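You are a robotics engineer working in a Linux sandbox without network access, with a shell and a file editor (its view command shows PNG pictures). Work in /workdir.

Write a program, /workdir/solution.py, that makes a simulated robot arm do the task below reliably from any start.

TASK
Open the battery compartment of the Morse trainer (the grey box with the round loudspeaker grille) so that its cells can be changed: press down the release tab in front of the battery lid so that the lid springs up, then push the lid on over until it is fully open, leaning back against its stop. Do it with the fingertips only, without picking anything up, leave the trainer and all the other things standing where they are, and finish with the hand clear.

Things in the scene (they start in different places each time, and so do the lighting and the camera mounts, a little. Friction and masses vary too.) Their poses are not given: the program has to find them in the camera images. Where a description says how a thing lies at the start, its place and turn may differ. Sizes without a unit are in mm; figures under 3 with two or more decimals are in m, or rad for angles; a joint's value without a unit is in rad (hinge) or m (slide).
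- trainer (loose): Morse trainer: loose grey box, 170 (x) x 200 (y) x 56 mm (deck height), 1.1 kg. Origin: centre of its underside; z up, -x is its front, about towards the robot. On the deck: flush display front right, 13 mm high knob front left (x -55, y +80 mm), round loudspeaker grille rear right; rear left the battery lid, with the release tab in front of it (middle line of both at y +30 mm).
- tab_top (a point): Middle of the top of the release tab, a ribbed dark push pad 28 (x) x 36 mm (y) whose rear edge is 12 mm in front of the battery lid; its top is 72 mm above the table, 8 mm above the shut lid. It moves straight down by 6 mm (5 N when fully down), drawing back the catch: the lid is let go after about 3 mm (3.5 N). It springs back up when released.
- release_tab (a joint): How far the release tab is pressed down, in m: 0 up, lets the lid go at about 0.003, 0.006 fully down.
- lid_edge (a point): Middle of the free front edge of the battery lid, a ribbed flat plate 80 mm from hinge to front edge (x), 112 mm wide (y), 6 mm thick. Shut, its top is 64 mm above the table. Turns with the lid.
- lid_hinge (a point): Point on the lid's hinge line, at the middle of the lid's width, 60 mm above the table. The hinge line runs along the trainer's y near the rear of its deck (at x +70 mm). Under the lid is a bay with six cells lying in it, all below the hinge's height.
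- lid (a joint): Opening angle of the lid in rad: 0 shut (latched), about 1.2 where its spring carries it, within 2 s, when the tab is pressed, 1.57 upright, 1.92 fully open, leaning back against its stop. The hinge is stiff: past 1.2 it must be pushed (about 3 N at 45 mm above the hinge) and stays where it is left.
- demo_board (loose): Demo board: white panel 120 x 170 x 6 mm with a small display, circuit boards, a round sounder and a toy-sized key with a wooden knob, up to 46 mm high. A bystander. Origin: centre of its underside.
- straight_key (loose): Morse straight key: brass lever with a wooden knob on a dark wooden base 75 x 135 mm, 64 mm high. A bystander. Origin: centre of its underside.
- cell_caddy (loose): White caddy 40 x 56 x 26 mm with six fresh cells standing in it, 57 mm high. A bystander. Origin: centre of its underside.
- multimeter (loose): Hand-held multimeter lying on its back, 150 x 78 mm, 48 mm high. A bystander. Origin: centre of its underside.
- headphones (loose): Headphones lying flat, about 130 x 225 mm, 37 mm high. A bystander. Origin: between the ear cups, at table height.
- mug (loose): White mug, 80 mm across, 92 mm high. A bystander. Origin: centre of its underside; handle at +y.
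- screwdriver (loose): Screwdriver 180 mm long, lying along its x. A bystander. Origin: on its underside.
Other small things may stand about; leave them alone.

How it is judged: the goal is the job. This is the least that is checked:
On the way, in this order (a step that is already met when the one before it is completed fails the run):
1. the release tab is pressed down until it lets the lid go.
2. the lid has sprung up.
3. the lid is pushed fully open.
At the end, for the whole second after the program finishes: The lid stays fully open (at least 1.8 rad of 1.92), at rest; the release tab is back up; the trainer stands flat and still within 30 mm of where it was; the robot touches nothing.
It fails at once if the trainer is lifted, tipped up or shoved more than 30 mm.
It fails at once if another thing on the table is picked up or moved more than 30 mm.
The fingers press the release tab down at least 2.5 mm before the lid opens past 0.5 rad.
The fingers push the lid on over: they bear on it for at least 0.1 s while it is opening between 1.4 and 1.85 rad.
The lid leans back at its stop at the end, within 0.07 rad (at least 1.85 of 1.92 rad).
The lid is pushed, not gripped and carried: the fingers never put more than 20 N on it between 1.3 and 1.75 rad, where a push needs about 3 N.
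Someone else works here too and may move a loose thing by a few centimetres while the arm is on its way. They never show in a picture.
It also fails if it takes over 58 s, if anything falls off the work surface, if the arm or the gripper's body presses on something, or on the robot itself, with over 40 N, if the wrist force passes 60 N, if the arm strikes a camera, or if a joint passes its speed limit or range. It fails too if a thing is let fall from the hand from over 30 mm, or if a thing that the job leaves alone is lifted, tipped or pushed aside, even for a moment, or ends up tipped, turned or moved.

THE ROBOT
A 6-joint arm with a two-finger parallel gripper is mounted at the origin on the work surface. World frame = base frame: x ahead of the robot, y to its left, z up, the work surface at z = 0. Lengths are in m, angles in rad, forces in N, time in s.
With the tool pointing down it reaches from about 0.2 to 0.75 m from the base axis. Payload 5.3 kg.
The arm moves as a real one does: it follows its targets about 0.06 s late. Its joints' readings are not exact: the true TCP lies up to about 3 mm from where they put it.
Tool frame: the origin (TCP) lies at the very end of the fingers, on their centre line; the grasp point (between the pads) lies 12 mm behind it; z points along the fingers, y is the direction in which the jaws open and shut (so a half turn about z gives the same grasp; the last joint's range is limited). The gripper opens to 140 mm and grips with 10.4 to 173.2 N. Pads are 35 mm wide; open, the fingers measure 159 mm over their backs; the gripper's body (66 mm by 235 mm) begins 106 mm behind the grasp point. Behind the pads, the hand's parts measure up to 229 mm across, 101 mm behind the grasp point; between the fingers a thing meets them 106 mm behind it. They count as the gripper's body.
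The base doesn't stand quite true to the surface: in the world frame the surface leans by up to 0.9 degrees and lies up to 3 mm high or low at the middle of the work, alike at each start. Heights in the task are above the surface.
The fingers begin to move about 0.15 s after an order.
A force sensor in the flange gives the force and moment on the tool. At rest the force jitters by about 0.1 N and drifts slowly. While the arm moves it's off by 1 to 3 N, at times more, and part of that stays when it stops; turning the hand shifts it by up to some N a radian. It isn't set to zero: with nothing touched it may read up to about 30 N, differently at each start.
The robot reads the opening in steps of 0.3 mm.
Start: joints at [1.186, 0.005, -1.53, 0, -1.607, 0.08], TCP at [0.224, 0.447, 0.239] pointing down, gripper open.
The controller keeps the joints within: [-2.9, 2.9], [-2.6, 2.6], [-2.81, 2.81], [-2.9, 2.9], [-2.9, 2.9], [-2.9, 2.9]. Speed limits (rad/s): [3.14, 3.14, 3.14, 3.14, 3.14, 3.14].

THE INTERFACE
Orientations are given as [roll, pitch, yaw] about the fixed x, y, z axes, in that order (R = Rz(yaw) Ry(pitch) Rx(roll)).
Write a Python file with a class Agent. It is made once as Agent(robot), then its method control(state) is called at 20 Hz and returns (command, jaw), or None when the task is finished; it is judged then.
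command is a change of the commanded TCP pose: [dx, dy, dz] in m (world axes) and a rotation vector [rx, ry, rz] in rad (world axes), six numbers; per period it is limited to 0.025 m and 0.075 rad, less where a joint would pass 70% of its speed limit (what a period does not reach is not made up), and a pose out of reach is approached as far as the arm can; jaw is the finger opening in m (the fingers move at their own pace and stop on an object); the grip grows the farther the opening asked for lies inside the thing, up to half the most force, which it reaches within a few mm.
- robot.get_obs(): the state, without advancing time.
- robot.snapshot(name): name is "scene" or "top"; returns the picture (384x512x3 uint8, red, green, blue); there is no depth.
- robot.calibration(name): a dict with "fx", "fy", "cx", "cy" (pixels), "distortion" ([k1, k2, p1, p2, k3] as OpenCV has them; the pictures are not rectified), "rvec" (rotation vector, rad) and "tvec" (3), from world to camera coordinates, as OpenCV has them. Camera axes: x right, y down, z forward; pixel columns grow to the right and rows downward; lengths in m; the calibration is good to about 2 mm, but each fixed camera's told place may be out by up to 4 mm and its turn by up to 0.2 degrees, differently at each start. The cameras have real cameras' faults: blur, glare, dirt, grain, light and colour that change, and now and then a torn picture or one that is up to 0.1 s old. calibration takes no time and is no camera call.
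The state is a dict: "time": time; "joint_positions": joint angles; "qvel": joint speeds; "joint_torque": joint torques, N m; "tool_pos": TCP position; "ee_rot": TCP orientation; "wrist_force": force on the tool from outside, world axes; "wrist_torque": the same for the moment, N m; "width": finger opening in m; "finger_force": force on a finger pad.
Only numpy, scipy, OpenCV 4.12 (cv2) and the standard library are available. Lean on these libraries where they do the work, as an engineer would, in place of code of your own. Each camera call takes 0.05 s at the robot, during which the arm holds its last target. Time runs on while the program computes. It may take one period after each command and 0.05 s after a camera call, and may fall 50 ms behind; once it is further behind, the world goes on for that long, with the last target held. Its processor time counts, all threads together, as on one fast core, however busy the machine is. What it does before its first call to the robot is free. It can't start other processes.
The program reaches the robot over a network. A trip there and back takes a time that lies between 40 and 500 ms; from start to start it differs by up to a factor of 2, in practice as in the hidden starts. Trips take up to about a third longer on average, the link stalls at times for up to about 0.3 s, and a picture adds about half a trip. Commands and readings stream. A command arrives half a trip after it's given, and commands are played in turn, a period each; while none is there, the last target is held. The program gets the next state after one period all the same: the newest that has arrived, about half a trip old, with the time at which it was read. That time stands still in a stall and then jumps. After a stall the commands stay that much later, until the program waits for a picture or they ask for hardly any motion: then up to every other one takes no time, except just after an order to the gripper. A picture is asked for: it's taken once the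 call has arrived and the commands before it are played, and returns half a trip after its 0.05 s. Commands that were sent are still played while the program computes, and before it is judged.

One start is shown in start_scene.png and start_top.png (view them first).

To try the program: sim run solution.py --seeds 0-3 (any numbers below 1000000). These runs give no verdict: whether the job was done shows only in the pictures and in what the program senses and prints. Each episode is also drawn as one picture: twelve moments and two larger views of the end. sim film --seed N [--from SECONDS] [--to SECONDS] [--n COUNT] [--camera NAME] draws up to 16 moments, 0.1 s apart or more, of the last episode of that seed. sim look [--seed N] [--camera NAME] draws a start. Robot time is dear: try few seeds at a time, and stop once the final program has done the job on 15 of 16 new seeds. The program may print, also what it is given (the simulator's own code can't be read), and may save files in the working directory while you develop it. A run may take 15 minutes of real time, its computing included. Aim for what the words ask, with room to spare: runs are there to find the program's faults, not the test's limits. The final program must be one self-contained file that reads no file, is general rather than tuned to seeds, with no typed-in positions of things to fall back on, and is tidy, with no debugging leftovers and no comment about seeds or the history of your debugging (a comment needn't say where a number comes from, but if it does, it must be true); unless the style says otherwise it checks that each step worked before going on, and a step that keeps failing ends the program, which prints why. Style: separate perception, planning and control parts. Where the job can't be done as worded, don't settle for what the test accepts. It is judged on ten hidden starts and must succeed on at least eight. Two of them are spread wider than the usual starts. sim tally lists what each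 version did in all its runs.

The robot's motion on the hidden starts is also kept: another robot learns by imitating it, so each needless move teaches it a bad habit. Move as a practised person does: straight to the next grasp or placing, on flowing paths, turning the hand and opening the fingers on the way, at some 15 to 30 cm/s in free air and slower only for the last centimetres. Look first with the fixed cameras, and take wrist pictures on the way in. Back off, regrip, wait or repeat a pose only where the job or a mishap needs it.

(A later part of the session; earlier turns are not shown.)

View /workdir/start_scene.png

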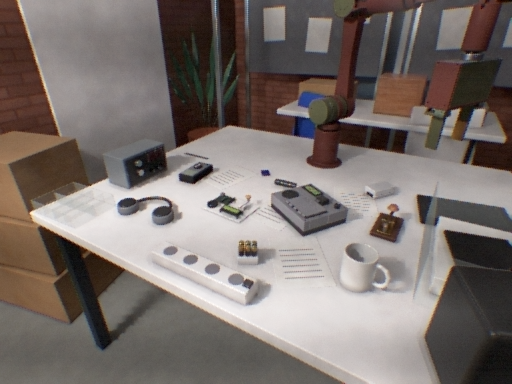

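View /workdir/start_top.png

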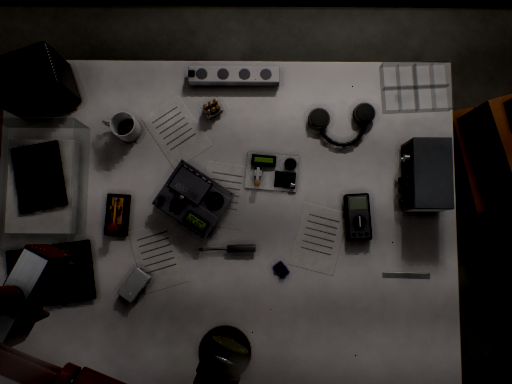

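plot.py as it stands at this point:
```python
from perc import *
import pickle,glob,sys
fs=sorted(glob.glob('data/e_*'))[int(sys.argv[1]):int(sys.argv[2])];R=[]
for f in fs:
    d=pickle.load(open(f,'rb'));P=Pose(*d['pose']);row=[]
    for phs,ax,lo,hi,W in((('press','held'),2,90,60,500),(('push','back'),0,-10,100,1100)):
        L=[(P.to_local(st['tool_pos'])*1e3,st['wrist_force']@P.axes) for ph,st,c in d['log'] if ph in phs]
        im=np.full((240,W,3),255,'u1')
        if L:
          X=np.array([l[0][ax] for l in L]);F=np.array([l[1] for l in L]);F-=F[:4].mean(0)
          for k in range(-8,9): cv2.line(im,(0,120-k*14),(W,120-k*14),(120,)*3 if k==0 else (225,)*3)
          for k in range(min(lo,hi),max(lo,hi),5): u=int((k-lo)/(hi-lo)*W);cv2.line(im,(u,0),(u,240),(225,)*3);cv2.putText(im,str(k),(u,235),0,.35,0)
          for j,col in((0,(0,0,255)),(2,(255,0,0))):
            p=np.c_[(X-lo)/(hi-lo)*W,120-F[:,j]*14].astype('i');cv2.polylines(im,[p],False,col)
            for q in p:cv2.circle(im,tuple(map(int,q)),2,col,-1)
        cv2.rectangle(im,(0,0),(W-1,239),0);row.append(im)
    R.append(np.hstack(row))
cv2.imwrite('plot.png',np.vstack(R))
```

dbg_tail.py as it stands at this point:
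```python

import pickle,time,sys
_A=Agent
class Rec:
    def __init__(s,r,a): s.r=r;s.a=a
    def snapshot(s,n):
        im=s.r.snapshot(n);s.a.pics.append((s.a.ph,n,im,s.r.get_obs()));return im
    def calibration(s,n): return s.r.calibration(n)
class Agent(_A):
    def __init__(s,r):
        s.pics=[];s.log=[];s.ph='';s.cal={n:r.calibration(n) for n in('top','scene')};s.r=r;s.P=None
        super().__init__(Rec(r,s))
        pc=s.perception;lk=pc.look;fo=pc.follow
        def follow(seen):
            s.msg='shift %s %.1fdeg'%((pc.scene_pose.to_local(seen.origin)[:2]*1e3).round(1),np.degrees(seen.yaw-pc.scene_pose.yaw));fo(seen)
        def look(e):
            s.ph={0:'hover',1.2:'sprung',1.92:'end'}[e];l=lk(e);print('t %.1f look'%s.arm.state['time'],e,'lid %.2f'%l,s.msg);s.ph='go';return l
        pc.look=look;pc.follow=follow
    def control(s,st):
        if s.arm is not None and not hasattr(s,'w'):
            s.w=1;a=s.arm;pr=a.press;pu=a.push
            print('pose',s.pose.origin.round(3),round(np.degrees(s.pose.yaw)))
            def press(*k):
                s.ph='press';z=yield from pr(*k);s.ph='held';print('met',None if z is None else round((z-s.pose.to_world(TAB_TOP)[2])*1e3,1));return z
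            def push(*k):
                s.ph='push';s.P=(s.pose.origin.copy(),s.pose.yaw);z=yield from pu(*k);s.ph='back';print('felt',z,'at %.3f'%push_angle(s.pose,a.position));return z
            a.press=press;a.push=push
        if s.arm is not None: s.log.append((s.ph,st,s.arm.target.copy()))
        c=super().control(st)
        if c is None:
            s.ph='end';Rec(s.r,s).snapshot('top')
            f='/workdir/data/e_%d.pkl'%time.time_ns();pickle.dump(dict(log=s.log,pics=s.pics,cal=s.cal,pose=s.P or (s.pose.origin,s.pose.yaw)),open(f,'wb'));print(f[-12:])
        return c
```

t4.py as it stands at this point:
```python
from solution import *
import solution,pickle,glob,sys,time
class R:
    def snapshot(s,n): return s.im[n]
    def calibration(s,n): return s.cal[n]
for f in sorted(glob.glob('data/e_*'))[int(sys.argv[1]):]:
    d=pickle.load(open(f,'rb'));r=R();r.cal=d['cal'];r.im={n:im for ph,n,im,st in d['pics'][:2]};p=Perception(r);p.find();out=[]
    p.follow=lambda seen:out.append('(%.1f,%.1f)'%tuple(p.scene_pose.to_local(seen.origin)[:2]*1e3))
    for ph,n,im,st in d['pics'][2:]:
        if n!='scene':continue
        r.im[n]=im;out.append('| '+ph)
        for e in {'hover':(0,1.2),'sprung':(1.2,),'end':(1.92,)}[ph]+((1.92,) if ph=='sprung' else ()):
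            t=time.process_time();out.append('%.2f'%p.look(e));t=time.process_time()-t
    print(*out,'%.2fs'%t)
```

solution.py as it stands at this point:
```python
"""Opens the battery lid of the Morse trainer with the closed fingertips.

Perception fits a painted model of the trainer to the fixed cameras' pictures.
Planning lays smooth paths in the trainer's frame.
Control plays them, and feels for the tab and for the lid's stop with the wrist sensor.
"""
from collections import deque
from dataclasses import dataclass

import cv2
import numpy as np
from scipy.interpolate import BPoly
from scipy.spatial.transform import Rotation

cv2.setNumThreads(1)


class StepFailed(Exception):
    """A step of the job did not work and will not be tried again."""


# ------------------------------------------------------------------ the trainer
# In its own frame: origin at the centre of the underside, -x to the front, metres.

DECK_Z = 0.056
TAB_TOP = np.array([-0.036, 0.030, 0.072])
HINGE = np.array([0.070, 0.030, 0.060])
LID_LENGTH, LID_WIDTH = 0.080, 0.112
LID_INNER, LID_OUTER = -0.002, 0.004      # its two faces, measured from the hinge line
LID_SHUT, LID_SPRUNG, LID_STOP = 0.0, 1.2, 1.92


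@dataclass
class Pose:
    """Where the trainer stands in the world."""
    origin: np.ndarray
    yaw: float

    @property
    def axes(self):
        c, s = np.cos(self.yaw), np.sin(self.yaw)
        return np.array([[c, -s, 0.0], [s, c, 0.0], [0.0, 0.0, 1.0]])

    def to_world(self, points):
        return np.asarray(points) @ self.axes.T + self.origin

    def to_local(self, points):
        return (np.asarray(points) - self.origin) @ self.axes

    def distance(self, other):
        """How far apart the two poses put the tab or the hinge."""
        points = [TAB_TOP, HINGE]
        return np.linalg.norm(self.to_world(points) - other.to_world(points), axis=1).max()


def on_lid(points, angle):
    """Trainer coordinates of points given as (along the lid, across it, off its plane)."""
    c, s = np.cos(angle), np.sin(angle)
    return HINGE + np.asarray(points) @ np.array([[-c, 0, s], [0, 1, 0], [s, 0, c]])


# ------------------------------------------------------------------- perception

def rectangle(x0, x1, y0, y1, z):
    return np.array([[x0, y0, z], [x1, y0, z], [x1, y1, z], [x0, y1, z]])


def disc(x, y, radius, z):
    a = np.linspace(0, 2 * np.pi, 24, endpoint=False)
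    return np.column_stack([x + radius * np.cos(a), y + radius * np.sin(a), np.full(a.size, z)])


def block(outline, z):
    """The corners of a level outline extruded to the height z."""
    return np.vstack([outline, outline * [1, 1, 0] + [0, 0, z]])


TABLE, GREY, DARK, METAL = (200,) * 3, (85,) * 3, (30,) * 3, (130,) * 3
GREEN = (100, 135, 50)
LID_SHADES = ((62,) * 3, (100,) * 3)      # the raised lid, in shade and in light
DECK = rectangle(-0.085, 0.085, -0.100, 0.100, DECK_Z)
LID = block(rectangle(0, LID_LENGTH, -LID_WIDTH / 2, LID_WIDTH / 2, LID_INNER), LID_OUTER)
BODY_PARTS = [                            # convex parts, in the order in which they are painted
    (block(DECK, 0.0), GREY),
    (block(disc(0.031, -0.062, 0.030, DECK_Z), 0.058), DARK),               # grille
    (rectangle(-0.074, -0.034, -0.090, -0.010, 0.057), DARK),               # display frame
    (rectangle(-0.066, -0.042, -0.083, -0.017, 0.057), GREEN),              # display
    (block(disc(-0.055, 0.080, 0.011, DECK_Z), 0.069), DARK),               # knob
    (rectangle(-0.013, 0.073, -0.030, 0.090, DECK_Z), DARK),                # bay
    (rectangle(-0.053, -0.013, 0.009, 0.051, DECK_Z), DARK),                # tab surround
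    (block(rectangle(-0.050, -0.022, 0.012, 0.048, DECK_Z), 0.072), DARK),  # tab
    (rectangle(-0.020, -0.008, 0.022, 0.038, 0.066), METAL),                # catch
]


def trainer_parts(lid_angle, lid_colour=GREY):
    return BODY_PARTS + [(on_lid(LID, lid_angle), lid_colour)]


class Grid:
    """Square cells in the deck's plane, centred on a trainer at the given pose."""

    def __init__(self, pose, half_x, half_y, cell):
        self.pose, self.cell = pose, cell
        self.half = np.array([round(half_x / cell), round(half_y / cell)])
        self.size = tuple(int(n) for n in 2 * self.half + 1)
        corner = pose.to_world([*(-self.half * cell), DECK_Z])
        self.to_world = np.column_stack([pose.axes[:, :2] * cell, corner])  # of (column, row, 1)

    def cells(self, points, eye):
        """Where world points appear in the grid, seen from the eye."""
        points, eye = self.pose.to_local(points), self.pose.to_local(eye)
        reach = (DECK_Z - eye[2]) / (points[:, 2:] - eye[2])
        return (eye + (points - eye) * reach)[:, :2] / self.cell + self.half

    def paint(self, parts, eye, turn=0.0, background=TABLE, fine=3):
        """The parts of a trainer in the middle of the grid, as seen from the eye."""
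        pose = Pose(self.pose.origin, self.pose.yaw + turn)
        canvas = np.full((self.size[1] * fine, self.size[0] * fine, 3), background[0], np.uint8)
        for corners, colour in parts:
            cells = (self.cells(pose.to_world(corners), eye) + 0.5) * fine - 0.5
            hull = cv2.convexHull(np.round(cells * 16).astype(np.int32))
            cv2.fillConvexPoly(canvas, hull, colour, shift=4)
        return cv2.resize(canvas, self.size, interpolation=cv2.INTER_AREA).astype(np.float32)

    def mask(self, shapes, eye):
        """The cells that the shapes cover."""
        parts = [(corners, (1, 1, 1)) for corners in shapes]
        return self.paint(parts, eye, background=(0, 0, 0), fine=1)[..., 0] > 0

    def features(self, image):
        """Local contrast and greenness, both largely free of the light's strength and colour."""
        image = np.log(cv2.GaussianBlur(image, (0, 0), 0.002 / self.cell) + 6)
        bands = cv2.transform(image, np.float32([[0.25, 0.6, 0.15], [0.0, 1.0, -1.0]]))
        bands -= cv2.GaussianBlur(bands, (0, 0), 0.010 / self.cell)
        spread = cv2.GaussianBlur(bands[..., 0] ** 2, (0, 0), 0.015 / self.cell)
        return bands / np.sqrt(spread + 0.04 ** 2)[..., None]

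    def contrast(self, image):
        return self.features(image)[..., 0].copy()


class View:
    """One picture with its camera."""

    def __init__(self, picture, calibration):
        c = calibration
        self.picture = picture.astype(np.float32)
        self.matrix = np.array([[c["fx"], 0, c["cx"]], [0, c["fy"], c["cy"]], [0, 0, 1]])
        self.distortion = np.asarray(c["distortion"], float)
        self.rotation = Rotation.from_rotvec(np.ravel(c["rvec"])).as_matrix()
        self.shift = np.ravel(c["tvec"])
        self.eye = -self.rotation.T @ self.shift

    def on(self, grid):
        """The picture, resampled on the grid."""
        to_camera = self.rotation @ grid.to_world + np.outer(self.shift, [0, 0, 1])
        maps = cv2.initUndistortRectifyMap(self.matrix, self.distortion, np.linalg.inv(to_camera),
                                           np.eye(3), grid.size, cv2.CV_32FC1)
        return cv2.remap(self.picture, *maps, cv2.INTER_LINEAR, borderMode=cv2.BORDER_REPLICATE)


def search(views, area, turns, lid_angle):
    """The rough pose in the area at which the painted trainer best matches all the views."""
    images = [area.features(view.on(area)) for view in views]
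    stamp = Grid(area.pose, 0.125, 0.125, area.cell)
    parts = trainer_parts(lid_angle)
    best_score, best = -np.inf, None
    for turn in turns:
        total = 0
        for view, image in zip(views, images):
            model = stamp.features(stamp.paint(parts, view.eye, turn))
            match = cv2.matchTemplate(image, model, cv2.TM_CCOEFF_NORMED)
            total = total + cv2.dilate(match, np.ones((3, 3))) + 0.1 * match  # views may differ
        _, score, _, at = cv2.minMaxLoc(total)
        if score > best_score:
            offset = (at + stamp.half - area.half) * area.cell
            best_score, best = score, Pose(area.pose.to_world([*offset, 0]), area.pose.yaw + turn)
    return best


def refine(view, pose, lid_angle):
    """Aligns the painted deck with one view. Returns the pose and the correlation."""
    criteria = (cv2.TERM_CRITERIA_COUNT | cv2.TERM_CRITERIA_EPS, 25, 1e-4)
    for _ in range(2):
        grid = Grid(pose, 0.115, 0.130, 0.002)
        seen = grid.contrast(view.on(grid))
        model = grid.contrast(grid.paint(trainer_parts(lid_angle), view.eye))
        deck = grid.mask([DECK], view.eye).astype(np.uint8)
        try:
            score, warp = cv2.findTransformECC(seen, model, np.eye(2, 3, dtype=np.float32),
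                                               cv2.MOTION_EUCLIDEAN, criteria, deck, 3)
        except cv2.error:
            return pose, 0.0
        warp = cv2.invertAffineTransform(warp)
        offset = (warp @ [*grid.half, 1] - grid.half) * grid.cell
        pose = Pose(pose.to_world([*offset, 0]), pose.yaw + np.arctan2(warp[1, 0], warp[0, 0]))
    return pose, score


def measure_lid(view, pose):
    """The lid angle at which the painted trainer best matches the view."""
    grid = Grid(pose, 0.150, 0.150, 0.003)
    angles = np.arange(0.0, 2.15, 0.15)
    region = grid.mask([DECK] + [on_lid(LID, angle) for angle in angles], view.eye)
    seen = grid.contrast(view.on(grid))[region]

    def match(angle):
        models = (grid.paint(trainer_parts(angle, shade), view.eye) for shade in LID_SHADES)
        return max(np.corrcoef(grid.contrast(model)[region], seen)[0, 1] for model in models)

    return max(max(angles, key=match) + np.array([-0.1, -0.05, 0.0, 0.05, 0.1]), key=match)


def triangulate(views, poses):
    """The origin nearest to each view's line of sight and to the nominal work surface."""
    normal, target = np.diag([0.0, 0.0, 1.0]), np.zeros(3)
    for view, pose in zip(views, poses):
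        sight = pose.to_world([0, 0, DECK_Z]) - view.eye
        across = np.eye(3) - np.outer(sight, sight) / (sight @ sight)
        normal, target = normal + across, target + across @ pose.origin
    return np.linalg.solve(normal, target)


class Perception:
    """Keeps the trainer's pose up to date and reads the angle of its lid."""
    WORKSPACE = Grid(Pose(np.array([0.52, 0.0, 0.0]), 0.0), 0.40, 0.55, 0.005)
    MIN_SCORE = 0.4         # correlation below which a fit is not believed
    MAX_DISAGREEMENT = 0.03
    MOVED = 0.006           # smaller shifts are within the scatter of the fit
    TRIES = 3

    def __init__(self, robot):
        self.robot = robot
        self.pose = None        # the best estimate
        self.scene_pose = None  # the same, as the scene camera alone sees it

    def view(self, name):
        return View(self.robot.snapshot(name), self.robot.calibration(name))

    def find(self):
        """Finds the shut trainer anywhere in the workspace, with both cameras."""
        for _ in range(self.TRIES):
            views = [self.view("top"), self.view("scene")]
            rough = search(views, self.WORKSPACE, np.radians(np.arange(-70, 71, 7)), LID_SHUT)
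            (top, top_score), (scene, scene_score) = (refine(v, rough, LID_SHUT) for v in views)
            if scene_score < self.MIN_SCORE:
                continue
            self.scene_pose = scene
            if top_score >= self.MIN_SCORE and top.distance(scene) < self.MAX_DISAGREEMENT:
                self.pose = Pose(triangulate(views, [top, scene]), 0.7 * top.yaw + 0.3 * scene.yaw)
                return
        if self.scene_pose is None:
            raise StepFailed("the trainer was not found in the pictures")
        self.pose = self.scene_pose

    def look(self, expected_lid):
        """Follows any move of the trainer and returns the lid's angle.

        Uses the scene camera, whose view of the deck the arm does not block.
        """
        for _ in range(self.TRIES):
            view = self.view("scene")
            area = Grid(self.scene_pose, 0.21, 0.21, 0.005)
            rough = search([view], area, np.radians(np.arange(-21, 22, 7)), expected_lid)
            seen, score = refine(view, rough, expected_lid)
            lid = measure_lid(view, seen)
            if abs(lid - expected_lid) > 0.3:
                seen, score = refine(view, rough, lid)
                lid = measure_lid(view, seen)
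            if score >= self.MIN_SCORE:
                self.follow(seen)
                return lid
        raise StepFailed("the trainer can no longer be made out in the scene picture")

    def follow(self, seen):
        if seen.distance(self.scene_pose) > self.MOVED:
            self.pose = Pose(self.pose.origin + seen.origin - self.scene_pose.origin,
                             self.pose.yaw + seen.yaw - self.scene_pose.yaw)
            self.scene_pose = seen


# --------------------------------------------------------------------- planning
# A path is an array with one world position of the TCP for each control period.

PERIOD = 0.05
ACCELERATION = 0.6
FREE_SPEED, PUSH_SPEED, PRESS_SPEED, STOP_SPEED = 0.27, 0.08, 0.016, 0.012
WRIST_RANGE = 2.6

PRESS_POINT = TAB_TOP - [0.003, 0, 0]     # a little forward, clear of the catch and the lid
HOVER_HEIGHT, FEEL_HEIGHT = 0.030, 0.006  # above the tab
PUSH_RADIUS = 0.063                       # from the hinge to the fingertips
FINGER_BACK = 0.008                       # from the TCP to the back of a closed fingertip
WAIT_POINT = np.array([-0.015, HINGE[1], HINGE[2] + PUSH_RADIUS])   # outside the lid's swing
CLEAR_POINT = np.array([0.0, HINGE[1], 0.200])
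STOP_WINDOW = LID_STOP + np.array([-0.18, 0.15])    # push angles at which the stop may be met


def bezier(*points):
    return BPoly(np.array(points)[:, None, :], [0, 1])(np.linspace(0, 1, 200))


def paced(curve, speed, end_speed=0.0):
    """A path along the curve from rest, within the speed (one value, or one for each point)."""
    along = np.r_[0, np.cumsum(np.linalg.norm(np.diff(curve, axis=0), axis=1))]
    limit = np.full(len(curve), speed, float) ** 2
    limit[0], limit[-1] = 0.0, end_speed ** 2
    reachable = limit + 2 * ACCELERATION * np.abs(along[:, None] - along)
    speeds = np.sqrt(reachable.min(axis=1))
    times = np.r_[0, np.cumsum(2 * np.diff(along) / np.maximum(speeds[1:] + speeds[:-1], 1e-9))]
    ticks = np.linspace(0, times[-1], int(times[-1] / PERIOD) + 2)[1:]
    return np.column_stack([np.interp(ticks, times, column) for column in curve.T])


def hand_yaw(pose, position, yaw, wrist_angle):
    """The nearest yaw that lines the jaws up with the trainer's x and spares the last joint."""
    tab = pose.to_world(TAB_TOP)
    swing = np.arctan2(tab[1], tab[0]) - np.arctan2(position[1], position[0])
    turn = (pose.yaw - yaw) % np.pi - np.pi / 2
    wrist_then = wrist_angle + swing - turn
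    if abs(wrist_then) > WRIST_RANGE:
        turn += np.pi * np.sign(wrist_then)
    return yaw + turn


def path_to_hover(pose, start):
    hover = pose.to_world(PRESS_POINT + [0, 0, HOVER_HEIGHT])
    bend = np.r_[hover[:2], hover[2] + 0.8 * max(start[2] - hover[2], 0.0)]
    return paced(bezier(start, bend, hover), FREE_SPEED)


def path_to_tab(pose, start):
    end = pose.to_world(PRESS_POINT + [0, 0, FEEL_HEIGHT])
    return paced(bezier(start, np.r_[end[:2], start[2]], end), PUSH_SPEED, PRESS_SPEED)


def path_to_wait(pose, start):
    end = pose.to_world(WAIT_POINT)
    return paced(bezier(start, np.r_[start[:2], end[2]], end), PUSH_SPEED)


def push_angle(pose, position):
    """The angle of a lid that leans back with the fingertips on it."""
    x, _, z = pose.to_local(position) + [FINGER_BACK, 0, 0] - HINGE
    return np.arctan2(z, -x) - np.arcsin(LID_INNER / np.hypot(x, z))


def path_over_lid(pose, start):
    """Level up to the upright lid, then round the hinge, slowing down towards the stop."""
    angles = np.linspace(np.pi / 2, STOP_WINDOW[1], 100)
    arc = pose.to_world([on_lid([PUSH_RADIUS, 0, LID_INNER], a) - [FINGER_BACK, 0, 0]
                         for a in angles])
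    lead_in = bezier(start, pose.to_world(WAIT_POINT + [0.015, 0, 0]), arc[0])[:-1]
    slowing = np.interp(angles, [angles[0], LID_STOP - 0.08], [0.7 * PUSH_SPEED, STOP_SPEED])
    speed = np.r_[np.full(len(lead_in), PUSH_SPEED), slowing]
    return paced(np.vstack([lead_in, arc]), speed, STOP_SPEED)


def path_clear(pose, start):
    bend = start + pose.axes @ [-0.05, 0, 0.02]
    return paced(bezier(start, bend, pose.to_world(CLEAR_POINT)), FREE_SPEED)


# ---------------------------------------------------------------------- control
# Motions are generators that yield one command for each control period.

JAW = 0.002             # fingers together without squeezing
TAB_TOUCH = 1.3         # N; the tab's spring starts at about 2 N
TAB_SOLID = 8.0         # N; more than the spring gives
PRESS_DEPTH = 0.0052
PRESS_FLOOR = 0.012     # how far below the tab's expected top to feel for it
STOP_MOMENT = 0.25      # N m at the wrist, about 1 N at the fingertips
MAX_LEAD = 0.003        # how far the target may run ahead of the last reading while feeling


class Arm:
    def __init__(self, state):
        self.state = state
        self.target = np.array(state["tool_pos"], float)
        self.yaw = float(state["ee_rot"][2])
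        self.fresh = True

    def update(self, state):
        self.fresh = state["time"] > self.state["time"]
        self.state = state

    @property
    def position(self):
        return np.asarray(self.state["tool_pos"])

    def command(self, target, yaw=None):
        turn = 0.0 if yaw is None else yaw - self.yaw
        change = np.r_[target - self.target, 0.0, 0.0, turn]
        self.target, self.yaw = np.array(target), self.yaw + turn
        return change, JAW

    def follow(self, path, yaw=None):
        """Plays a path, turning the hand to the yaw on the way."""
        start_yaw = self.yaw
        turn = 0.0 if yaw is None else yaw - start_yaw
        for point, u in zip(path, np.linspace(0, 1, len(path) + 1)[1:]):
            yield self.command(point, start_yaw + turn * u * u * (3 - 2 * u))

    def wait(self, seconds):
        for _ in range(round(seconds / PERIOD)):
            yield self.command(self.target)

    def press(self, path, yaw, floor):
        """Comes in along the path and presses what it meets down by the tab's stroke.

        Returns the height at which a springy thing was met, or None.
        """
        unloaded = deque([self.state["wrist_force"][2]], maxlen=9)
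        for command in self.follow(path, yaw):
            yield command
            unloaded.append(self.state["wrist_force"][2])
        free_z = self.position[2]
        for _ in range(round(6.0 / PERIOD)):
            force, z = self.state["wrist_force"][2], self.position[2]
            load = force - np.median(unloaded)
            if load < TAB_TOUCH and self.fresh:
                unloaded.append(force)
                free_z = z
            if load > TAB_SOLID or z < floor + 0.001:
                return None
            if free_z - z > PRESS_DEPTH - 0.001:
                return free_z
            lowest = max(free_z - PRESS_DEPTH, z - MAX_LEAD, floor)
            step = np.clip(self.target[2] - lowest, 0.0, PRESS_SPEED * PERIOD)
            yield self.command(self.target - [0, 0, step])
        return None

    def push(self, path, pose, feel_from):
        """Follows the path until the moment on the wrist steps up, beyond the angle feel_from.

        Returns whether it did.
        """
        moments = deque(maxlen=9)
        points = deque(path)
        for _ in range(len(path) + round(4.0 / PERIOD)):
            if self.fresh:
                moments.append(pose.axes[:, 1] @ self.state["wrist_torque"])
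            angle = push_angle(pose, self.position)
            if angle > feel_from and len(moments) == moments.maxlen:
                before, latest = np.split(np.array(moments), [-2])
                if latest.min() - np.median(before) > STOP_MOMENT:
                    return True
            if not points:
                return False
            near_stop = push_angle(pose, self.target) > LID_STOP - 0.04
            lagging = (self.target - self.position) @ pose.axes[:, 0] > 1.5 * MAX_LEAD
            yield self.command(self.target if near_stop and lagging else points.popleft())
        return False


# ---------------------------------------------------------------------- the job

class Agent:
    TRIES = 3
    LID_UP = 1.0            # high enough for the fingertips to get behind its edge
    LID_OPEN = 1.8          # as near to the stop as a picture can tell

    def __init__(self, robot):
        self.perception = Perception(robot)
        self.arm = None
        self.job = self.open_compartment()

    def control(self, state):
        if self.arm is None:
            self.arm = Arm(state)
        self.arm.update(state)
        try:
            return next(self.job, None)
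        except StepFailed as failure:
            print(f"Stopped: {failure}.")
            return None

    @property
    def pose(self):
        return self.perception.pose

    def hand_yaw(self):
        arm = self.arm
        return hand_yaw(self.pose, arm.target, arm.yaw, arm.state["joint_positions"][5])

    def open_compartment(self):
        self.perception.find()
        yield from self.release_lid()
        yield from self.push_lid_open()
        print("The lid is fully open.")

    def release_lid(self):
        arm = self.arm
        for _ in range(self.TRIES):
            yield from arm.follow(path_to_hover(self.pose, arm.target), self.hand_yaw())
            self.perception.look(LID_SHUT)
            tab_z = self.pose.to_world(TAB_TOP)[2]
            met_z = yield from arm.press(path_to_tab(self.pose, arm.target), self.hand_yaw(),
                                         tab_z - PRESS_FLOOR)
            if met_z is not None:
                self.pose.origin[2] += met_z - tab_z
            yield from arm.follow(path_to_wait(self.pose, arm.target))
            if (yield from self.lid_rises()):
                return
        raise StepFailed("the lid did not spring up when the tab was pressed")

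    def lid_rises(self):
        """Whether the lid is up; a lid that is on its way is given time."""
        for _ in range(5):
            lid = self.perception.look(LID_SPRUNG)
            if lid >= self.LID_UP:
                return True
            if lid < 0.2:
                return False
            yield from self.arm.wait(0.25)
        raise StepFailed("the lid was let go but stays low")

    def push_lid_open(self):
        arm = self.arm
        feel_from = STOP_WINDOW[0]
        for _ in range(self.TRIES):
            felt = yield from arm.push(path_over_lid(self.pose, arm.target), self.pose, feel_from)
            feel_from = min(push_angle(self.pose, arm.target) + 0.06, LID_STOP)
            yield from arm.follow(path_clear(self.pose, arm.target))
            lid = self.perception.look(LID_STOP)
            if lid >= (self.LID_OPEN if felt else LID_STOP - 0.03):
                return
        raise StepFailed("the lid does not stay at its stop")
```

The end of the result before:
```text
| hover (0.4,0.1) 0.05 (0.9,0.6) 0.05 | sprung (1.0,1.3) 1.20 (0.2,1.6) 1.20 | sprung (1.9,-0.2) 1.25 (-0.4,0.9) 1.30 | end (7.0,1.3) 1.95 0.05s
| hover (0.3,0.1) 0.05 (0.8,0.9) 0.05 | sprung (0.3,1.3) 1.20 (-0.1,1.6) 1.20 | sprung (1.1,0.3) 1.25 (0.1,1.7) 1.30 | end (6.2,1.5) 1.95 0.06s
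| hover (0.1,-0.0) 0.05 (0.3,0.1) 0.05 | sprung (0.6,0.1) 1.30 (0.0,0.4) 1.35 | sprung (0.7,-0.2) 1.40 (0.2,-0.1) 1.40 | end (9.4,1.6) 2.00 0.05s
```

```bash
cd /workdir; cat solution.py dbg_tail.py > dbg.py; sim run dbg.py --seeds 3-6; python3 plot.py 3 7
```

View /workdir/plot.png

```text
seed 3: ran (11.34 s, 0.33 s of it while the program computed)
  peaks (forces smoothed over 0.04 s; joint_speed as a share of its limit): {'wrist_N': 10.48, 'joint_speed': 0.31}
  printed:
    pose [ 0.559 -0.091 -0.   ] 9
    t 3.2 look 0.0 lid 0.05 shift [0.2 0. ] 0.0deg
    met 0.9
    t 5.8 look 1.2 lid 1.10 shift [0.3 1.5] 0.1deg
    felt True at 1.968
    t 9.6 look 1.92 lid 1.90 shift [1.5 1.2] -0.1deg
    The lid is fully open.
    14672907.pkl
seed 4: ran (10.7 s, 0.38 s of it while the program computed)
  peaks (forces smoothed over 0.04 s; joint_speed as a share of its limit): {'wrist_N': 9.44, 'joint_speed': 0.3}
  printed:
    pose [0.508 0.207 0.003] 2
    t 2.3 look 0.0 lid 0.00 shift [0.4 0.3] -0.2deg
    met 0.2
    t 4.9 look 1.2 lid 1.50 shift [2.1 3.7] -1.7deg
    felt True at 2.000
    t 9.0 look 1.92 lid 1.90 shift [1.2 1. ] 0.0deg
    The lid is fully open.
    11484483.pkl
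seed 5: ran (11.51 s, 0.31 s of it while the program computed)
  peaks (forces smoothed over 0.04 s; joint_speed as a share of its limit): {'wrist_N': 7.19, 'joint_speed': 0.3}
  printed:
    pose [ 0.561 -0.182  0.001] 5
    t 3.5 look 0.0 lid 0.05 shift [-0.3 -0.2] 0.1deg
    met -1.0
    t 6.4 look 1.2 lid 1.10 shift [0.6 2.1] 0.7deg
    felt True at 1.945
    t 9.8 look 1.92 lid 2.05 shift [0.1 1.4] 1.6deg
    The lid is fully open.
    32285168.pkl
seed 6: ran (10.67 s, 0.3 s of it while the program computed)
  peaks (forces smoothed over 0.04 s; joint_speed as a share of its limit): {'wrist_N': 10.06, 'joint_speed': 0.32}
  printed:
    pose [0.515 0.102 0.002] 9
    t 2.6 look 0.0 lid 0.00 shift [0.3 0.1] -0.0deg
    met 1.1
    t 5.4 look 1.2 lid 1.20 shift [0.9 1.2] -0.3deg
    felt True at 1.963
    t 9.0 look 1.92 lid 1.90 shift [0.4 0.7] 0.1deg
    The lid is fully open.
    14924224.pkl
seed 3 drawn, picture: /workdir/pics/film_21_3.png
seed 4 drawn, picture: /workdir/pics/film_21_4.png
seed 5 drawn, picture: /workdir/pics/film_21_5.png
seed 6 drawn, picture: /workdir/pics/film_21_6.png
4 run
```

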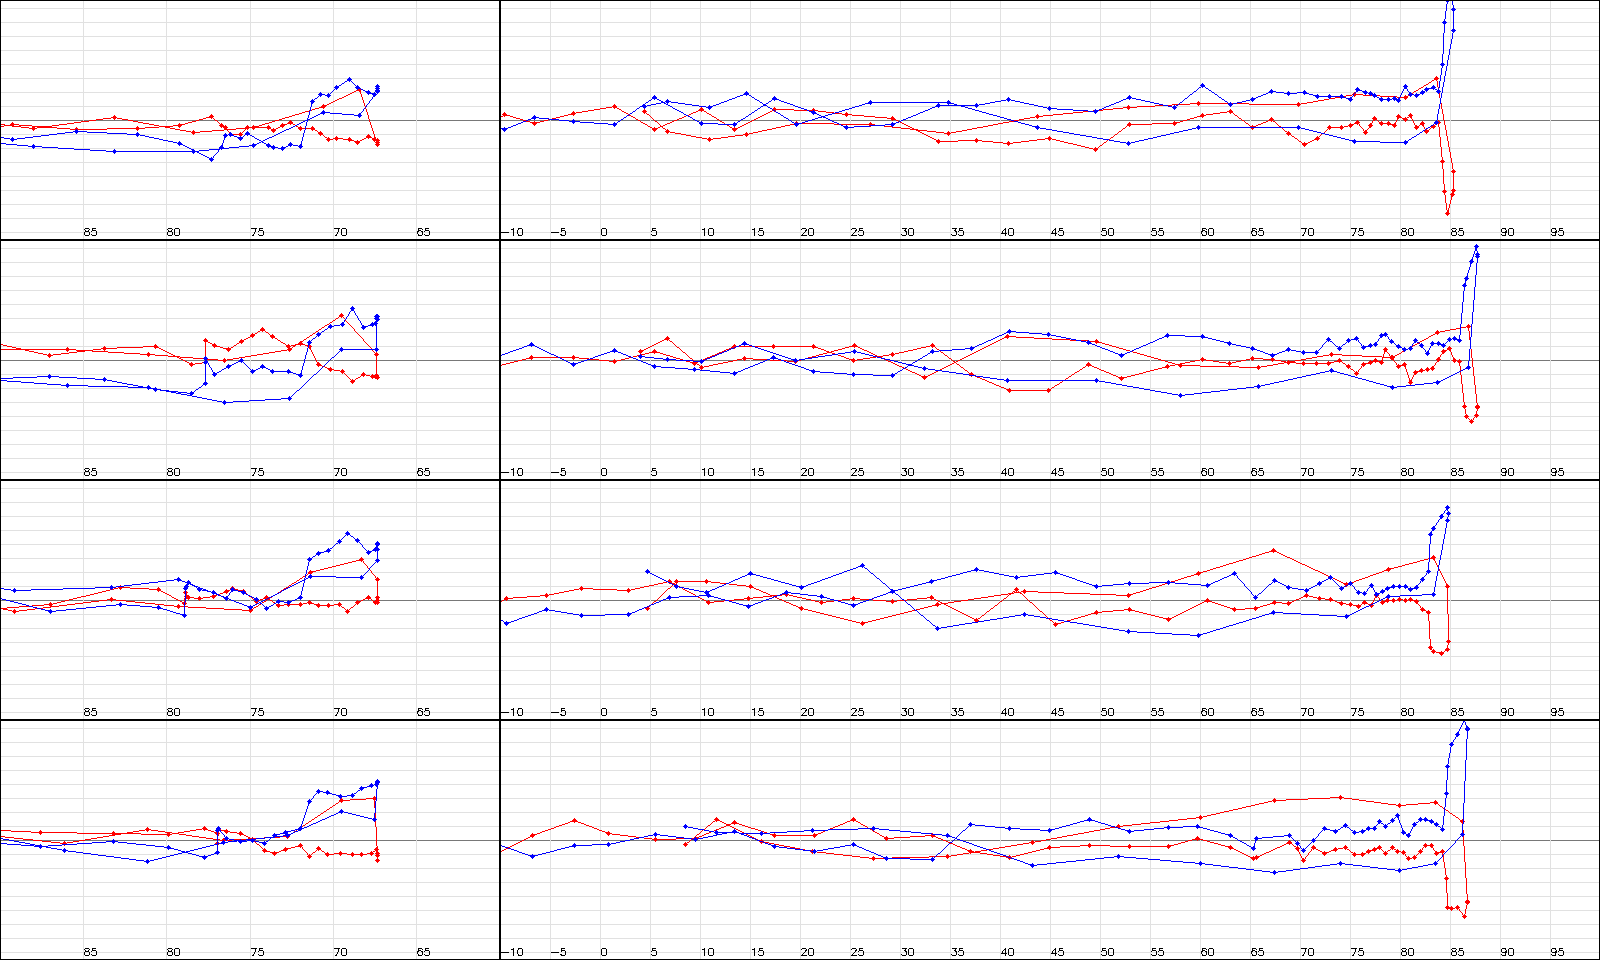

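```bash
cd /workdir; cat > t5.py <<'E'
from solution import *
import pickle,glob,sys
O=[]
for f in sorted(glob.glob('data/e_*'))[int(sys.argv[1]):int(sys.argv[2])]:
    d=pickle.load(open(f,'rb'));p0=None;P=Pose(*d['pose']);row=[]
    for ph,n,im,st in d['pics']:
        if n!='scene':continue
        v=View(im,d['cal'][n])
        if p0 is None: p0=refine(v,Pose(P.origin*[1,1,0],P.yaw),0)[0];continue
        if ph=='hover':continue
        g=Grid(p0,.15,.15,.0008);a=v.on(g);a=np.clip(a/np.median(a[120:260,120:260])*100,0,255)
        row+=[a,g.paint(trainer_parts(1.1 if ph=='sprung' else 1.92,(100,)*3),v.eye)]
    O.append(np.hstack(row[:2]+row[-2:]))
cv2.imwrite('z.png',np.vstack(O)[...,::-1].astype('u1'))
E
python3 t5.py 3 7; sim film --seed 4 --from 3.6 --to 6.6 --n 16
```

View /workdir/z.png

```text
picture: /workdir/pics/part_0_4.png
```

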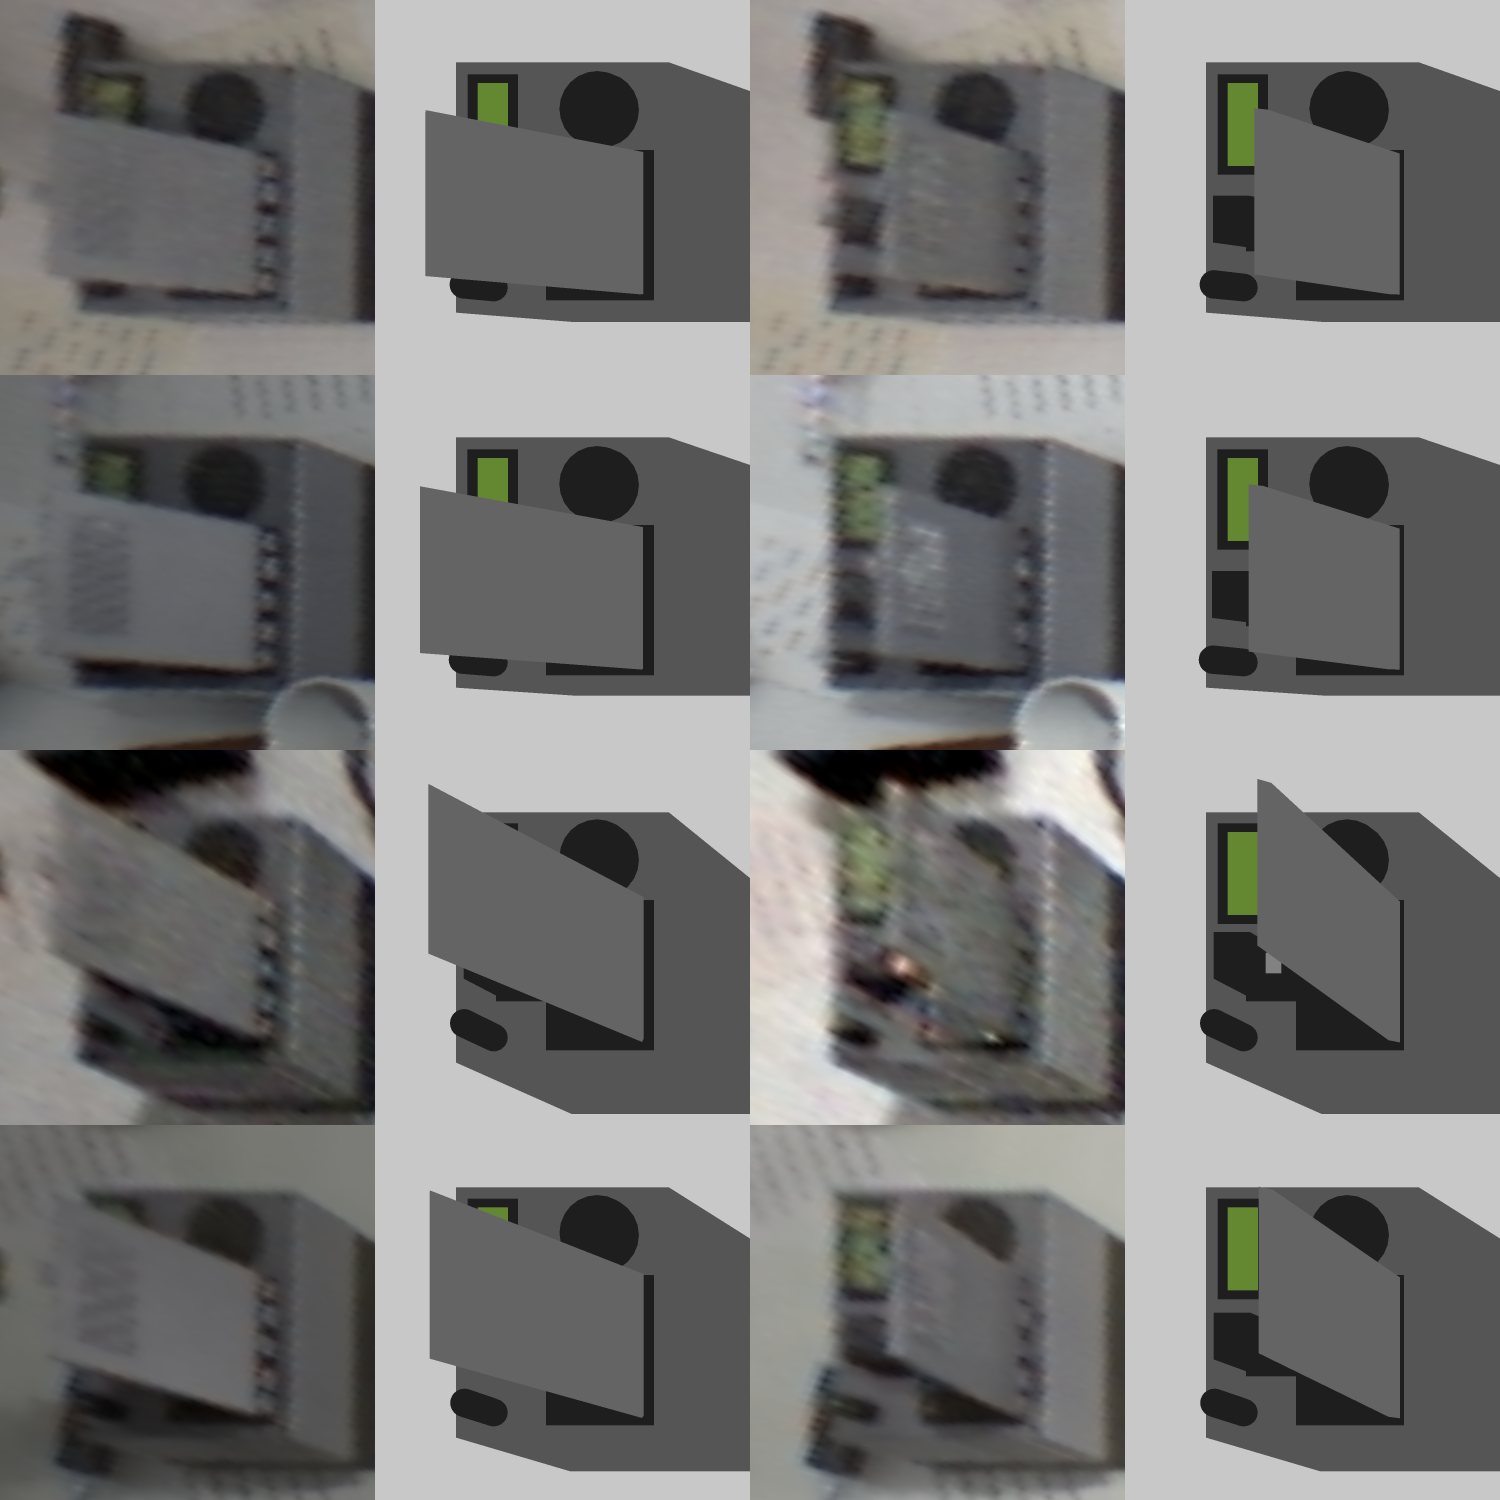

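```bash
cd /workdir; python3 - <<'E'
s=open('solution.py').read()
def rep(a,b):
    global s
    assert s.count(a)==1,a
    s=s.replace(a,b)
rep('''    MOVED = 0.006           # smaller shifts are within the scatter of the fit
''','''    SCATTER_SHUT = 0.003    # shifts within the fit's scatter are not taken for moves
    SCATTER_OPEN = 0.012    # the raised lid hides part of the deck
''')
rep("self.follow(seen)","self.follow(seen, self.SCATTER_SHUT if lid < LID_AJAR else self.SCATTER_OPEN)")
rep('''    def follow(self, seen):
        if seen.distance(self.scene_pose) > self.MOVED:''','''    def correct_height(self, error):
        self.pose = Pose(self.pose.origin + [0, 0, error], self.pose.yaw)

    def follow(self, seen, scatter):
        if seen.distance(self.scene_pose) > scatter:''')
rep("self.pose.origin[2] += met_z - tab_z","self.perception.correct_height(met_z - tab_z)")
rep("LID_SHUT, LID_SPRUNG, LID_STOP = 0.0, 1.2, 1.92","LID_SHUT, LID_AJAR, LID_SPRUNG, LID_STOP = 0.0, 0.25, 1.2, 1.92")
rep("def press(self, path, yaw, floor):","def press(self, path, yaw, expected_z):")
rep("        free_z = self.position[2]\n","        free_z, floor = self.position[2], expected_z - PRESS_FLOOR\n")
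rep("lowest = max(free_z - PRESS_DEPTH, z - MAX_LEAD, floor)","lowest = min(expected_z, max(free_z - PRESS_DEPTH, z - MAX_LEAD, floor))")
rep('''            met_z = yield from arm.press(path_to_tab(self.pose, arm.target), self.hand_yaw(),
                                         tab_z - PRESS_FLOOR)''','''            met_z = yield from arm.press(path_to_tab(self.pose, arm.target), self.hand_yaw(), tab_z)''')
rep('''        for _ in range(5):
            lid = self.perception.look(LID_SPRUNG)
            if lid >= self.LID_UP:
                return True
            if lid < 0.2:
                return False
            yield from self.arm.wait(0.25)
        raise StepFailed("the lid was let go but stays low")
''','''        lid = self.perception.look(LID_SPRUNG)
        if lid < self.LID_UP:
            yield from self.arm.wait(self.SPRING_TIME if lid > LID_AJAR else 0.0)
            lid = self.perception.look(LID_SPRUNG)
        if LID_AJAR < lid < LID_SPRUNG / 2:
            raise StepFailed("the lid was let go but stays low")
        return lid > LID_AJAR
''')
rep("    LID_OPEN = 1.8 ","    SPRING_TIME = 0.8       # s; what is left of the 2 s that the spring may take\n    LID_OPEN = 1.8 ")
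open('solution.py','w').write(s)
s=open('dbg_tail.py').read()
s=s.replace('def follow(seen):','def follow(seen,k):').replace('fo(seen)','fo(seen,k)')
open('dbg_tail.py','w').write(s)
E
sed -i 's/lambda seen:/lambda seen,k:/' t4.py
cat solution.py dbg_tail.py > dbg.py; sim run dbg.py --seeds 7-14 | grep -v drawn; python3 plot.py 7 15
```

View /workdir/plot.png

```text
seed 7: ran (11.21 s, 0.33 s of it while the program computed)
  peaks (forces smoothed over 0.04 s; joint_speed as a share of its limit): {'wrist_N': 10.09, 'joint_speed': 0.32}
  printed:
    pose [ 0.447 -0.195  0.001] -2
    t 3.3 look 0.0 lid 0.05 shift [0.4 0. ] -0.0deg
    met 0.1
    t 5.9 look 1.2 lid 1.05 shift [-0.3  2.9] -0.5deg
    felt True at 1.980
    t 9.6 look 1.92 lid 1.95 shift [1.  0.8] 0.2deg
    The lid is fully open.
    75855178.pkl
seed 8: ran (10.14 s, 0.38 s of it while the program computed)
  peaks (forces smoothed over 0.04 s; joint_speed as a share of its limit): {'wrist_N': 8.19, 'joint_speed': 0.32}
  printed:
    pose [ 0.533  0.246 -0.   ] 9
    t 2.2 look 0.0 lid 0.00 shift [0.3 0. ] -0.0deg
    met 3.6
    t 4.8 look 1.2 lid 1.50 shift [-0.4  1.3] 0.0deg
    felt True at 1.963
    t 8.4 look 1.92 lid 1.90 shift [1.3 0.7] -0.2deg
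    The lid is fully open.
    93515566.pkl
seed 9: ran (10.81 s, 0.33 s of it while the program computed)
  peaks (forces smoothed over 0.04 s; joint_speed as a share of its limit): {'wrist_N': 4.96, 'joint_speed': 0.37}
  printed:
    pose [ 0.535 -0.104  0.001] 27
    t 3.3 look 0.0 lid 0.00 shift [0.2 0. ] -0.1deg
    met -0.8
    t 5.9 look 1.2 lid 1.30 shift [0.4 0.5] -0.2deg
    felt True at 1.905
    t 9.1 look 1.92 lid 1.95 shift [ 1.3 -0.5] -0.4deg
    The lid is fully open.
    18559165.pkl
seed 10: ran (11.0 s, 0.33 s of it while the program computed)
  peaks (forces smoothed over 0.04 s; joint_speed as a share of its limit): {'wrist_N': 11.22, 'joint_speed': 0.23}
  printed:
    pose [0.492 0.134 0.   ] -16
    t 2.4 look 0.0 lid 0.05 shift [0.4 0.1] -0.1deg
    met 2.3
    t 4.8 look 1.2 lid 1.15 shift [0.1 1. ] 0.4deg
    felt False at 2.012
    t 9.2 look 1.92 lid 1.95 shift [1.2 0.8] -0.3deg
    The lid is fully open.
    72056427.pkl
seed 11: ran (10.34 s, 0.34 s of it while the program computed)
  peaks (forces smoothed over 0.04 s; joint_speed as a share of its limit): {'wrist_N': 10.17, 'joint_speed': 0.23}
  printed:
    pose [0.495 0.087 0.001] -16
    t 2.5 look 0.0 lid 0.05 shift [0.5 0. ] -0.1deg
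    met 2.9
    t 4.8 look 1.2 lid 1.10 shift [-0.5  2.2] 0.4deg
    felt True at 2.012
    t 8.7 look 1.92 lid 1.90 shift [1.  0.4] -0.4deg
    The lid is fully open.
    51172123.pkl
seed 12: ran (11.3 s, 0.33 s of it while the program computed)
  peaks (forces smoothed over 0.04 s; joint_speed as a share of its limit): {'wrist_N': 6.64, 'joint_speed': 0.22}
  printed:
    pose [ 0.561 -0.194 -0.   ] -22
    t 3.5 look 0.0 lid 0.05 shift [0.3 0.1] -0.0deg
    met 0.6
    t 6.2 look 1.2 lid 1.15 shift [-0.7  2.2] -0.3deg
    felt True at 1.947
    t 9.6 look 1.92 lid 2.00 shift [2.  2.8] 0.2deg
    The lid is fully open.
    05280680.pkl
seed 13: ran (11.33 s, 0.33 s of it while the program computed)
  peaks (forces smoothed over 0.04 s; joint_speed as a share of its limit): {'wrist_N': 7.23, 'joint_speed': 0.25}
  printed:
    pose [ 0.627 -0.092  0.003] -6
    t 3.3 look 0.0 lid 0.05 shift [0.2 0.1] -0.0deg
    met -2.9
    t 6.1 look 1.2 lid 1.10 shift [0.6 2.7] -0.5deg
    felt True at 1.912
    t 9.5 look 1.92 lid 1.95 shift [3.1 1.2] -1.1deg
    The lid is fully open.
    07203430.pkl
seed 14: ran (10.91 s, 0.31 s of it while the program computed)
  peaks (forces smoothed over 0.04 s; joint_speed as a share of its limit): {'wrist_N': 6.66, 'joint_speed': 0.29}
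  printed:
    pose [ 0.635 -0.099  0.   ] 7
    t 3.3 look 0.0 lid 0.05 shift [ 0.3 -0. ] 0.1deg
    met 0.3
    t 5.8 look 1.2 lid 1.15 shift [0.7 2.5] -0.3deg
    felt True at 1.931
    t 9.2 look 1.92 lid 1.95 shift [0.2 0.9] 0.4deg
    The lid is fully open.
    74374616.pkl
8 run
```

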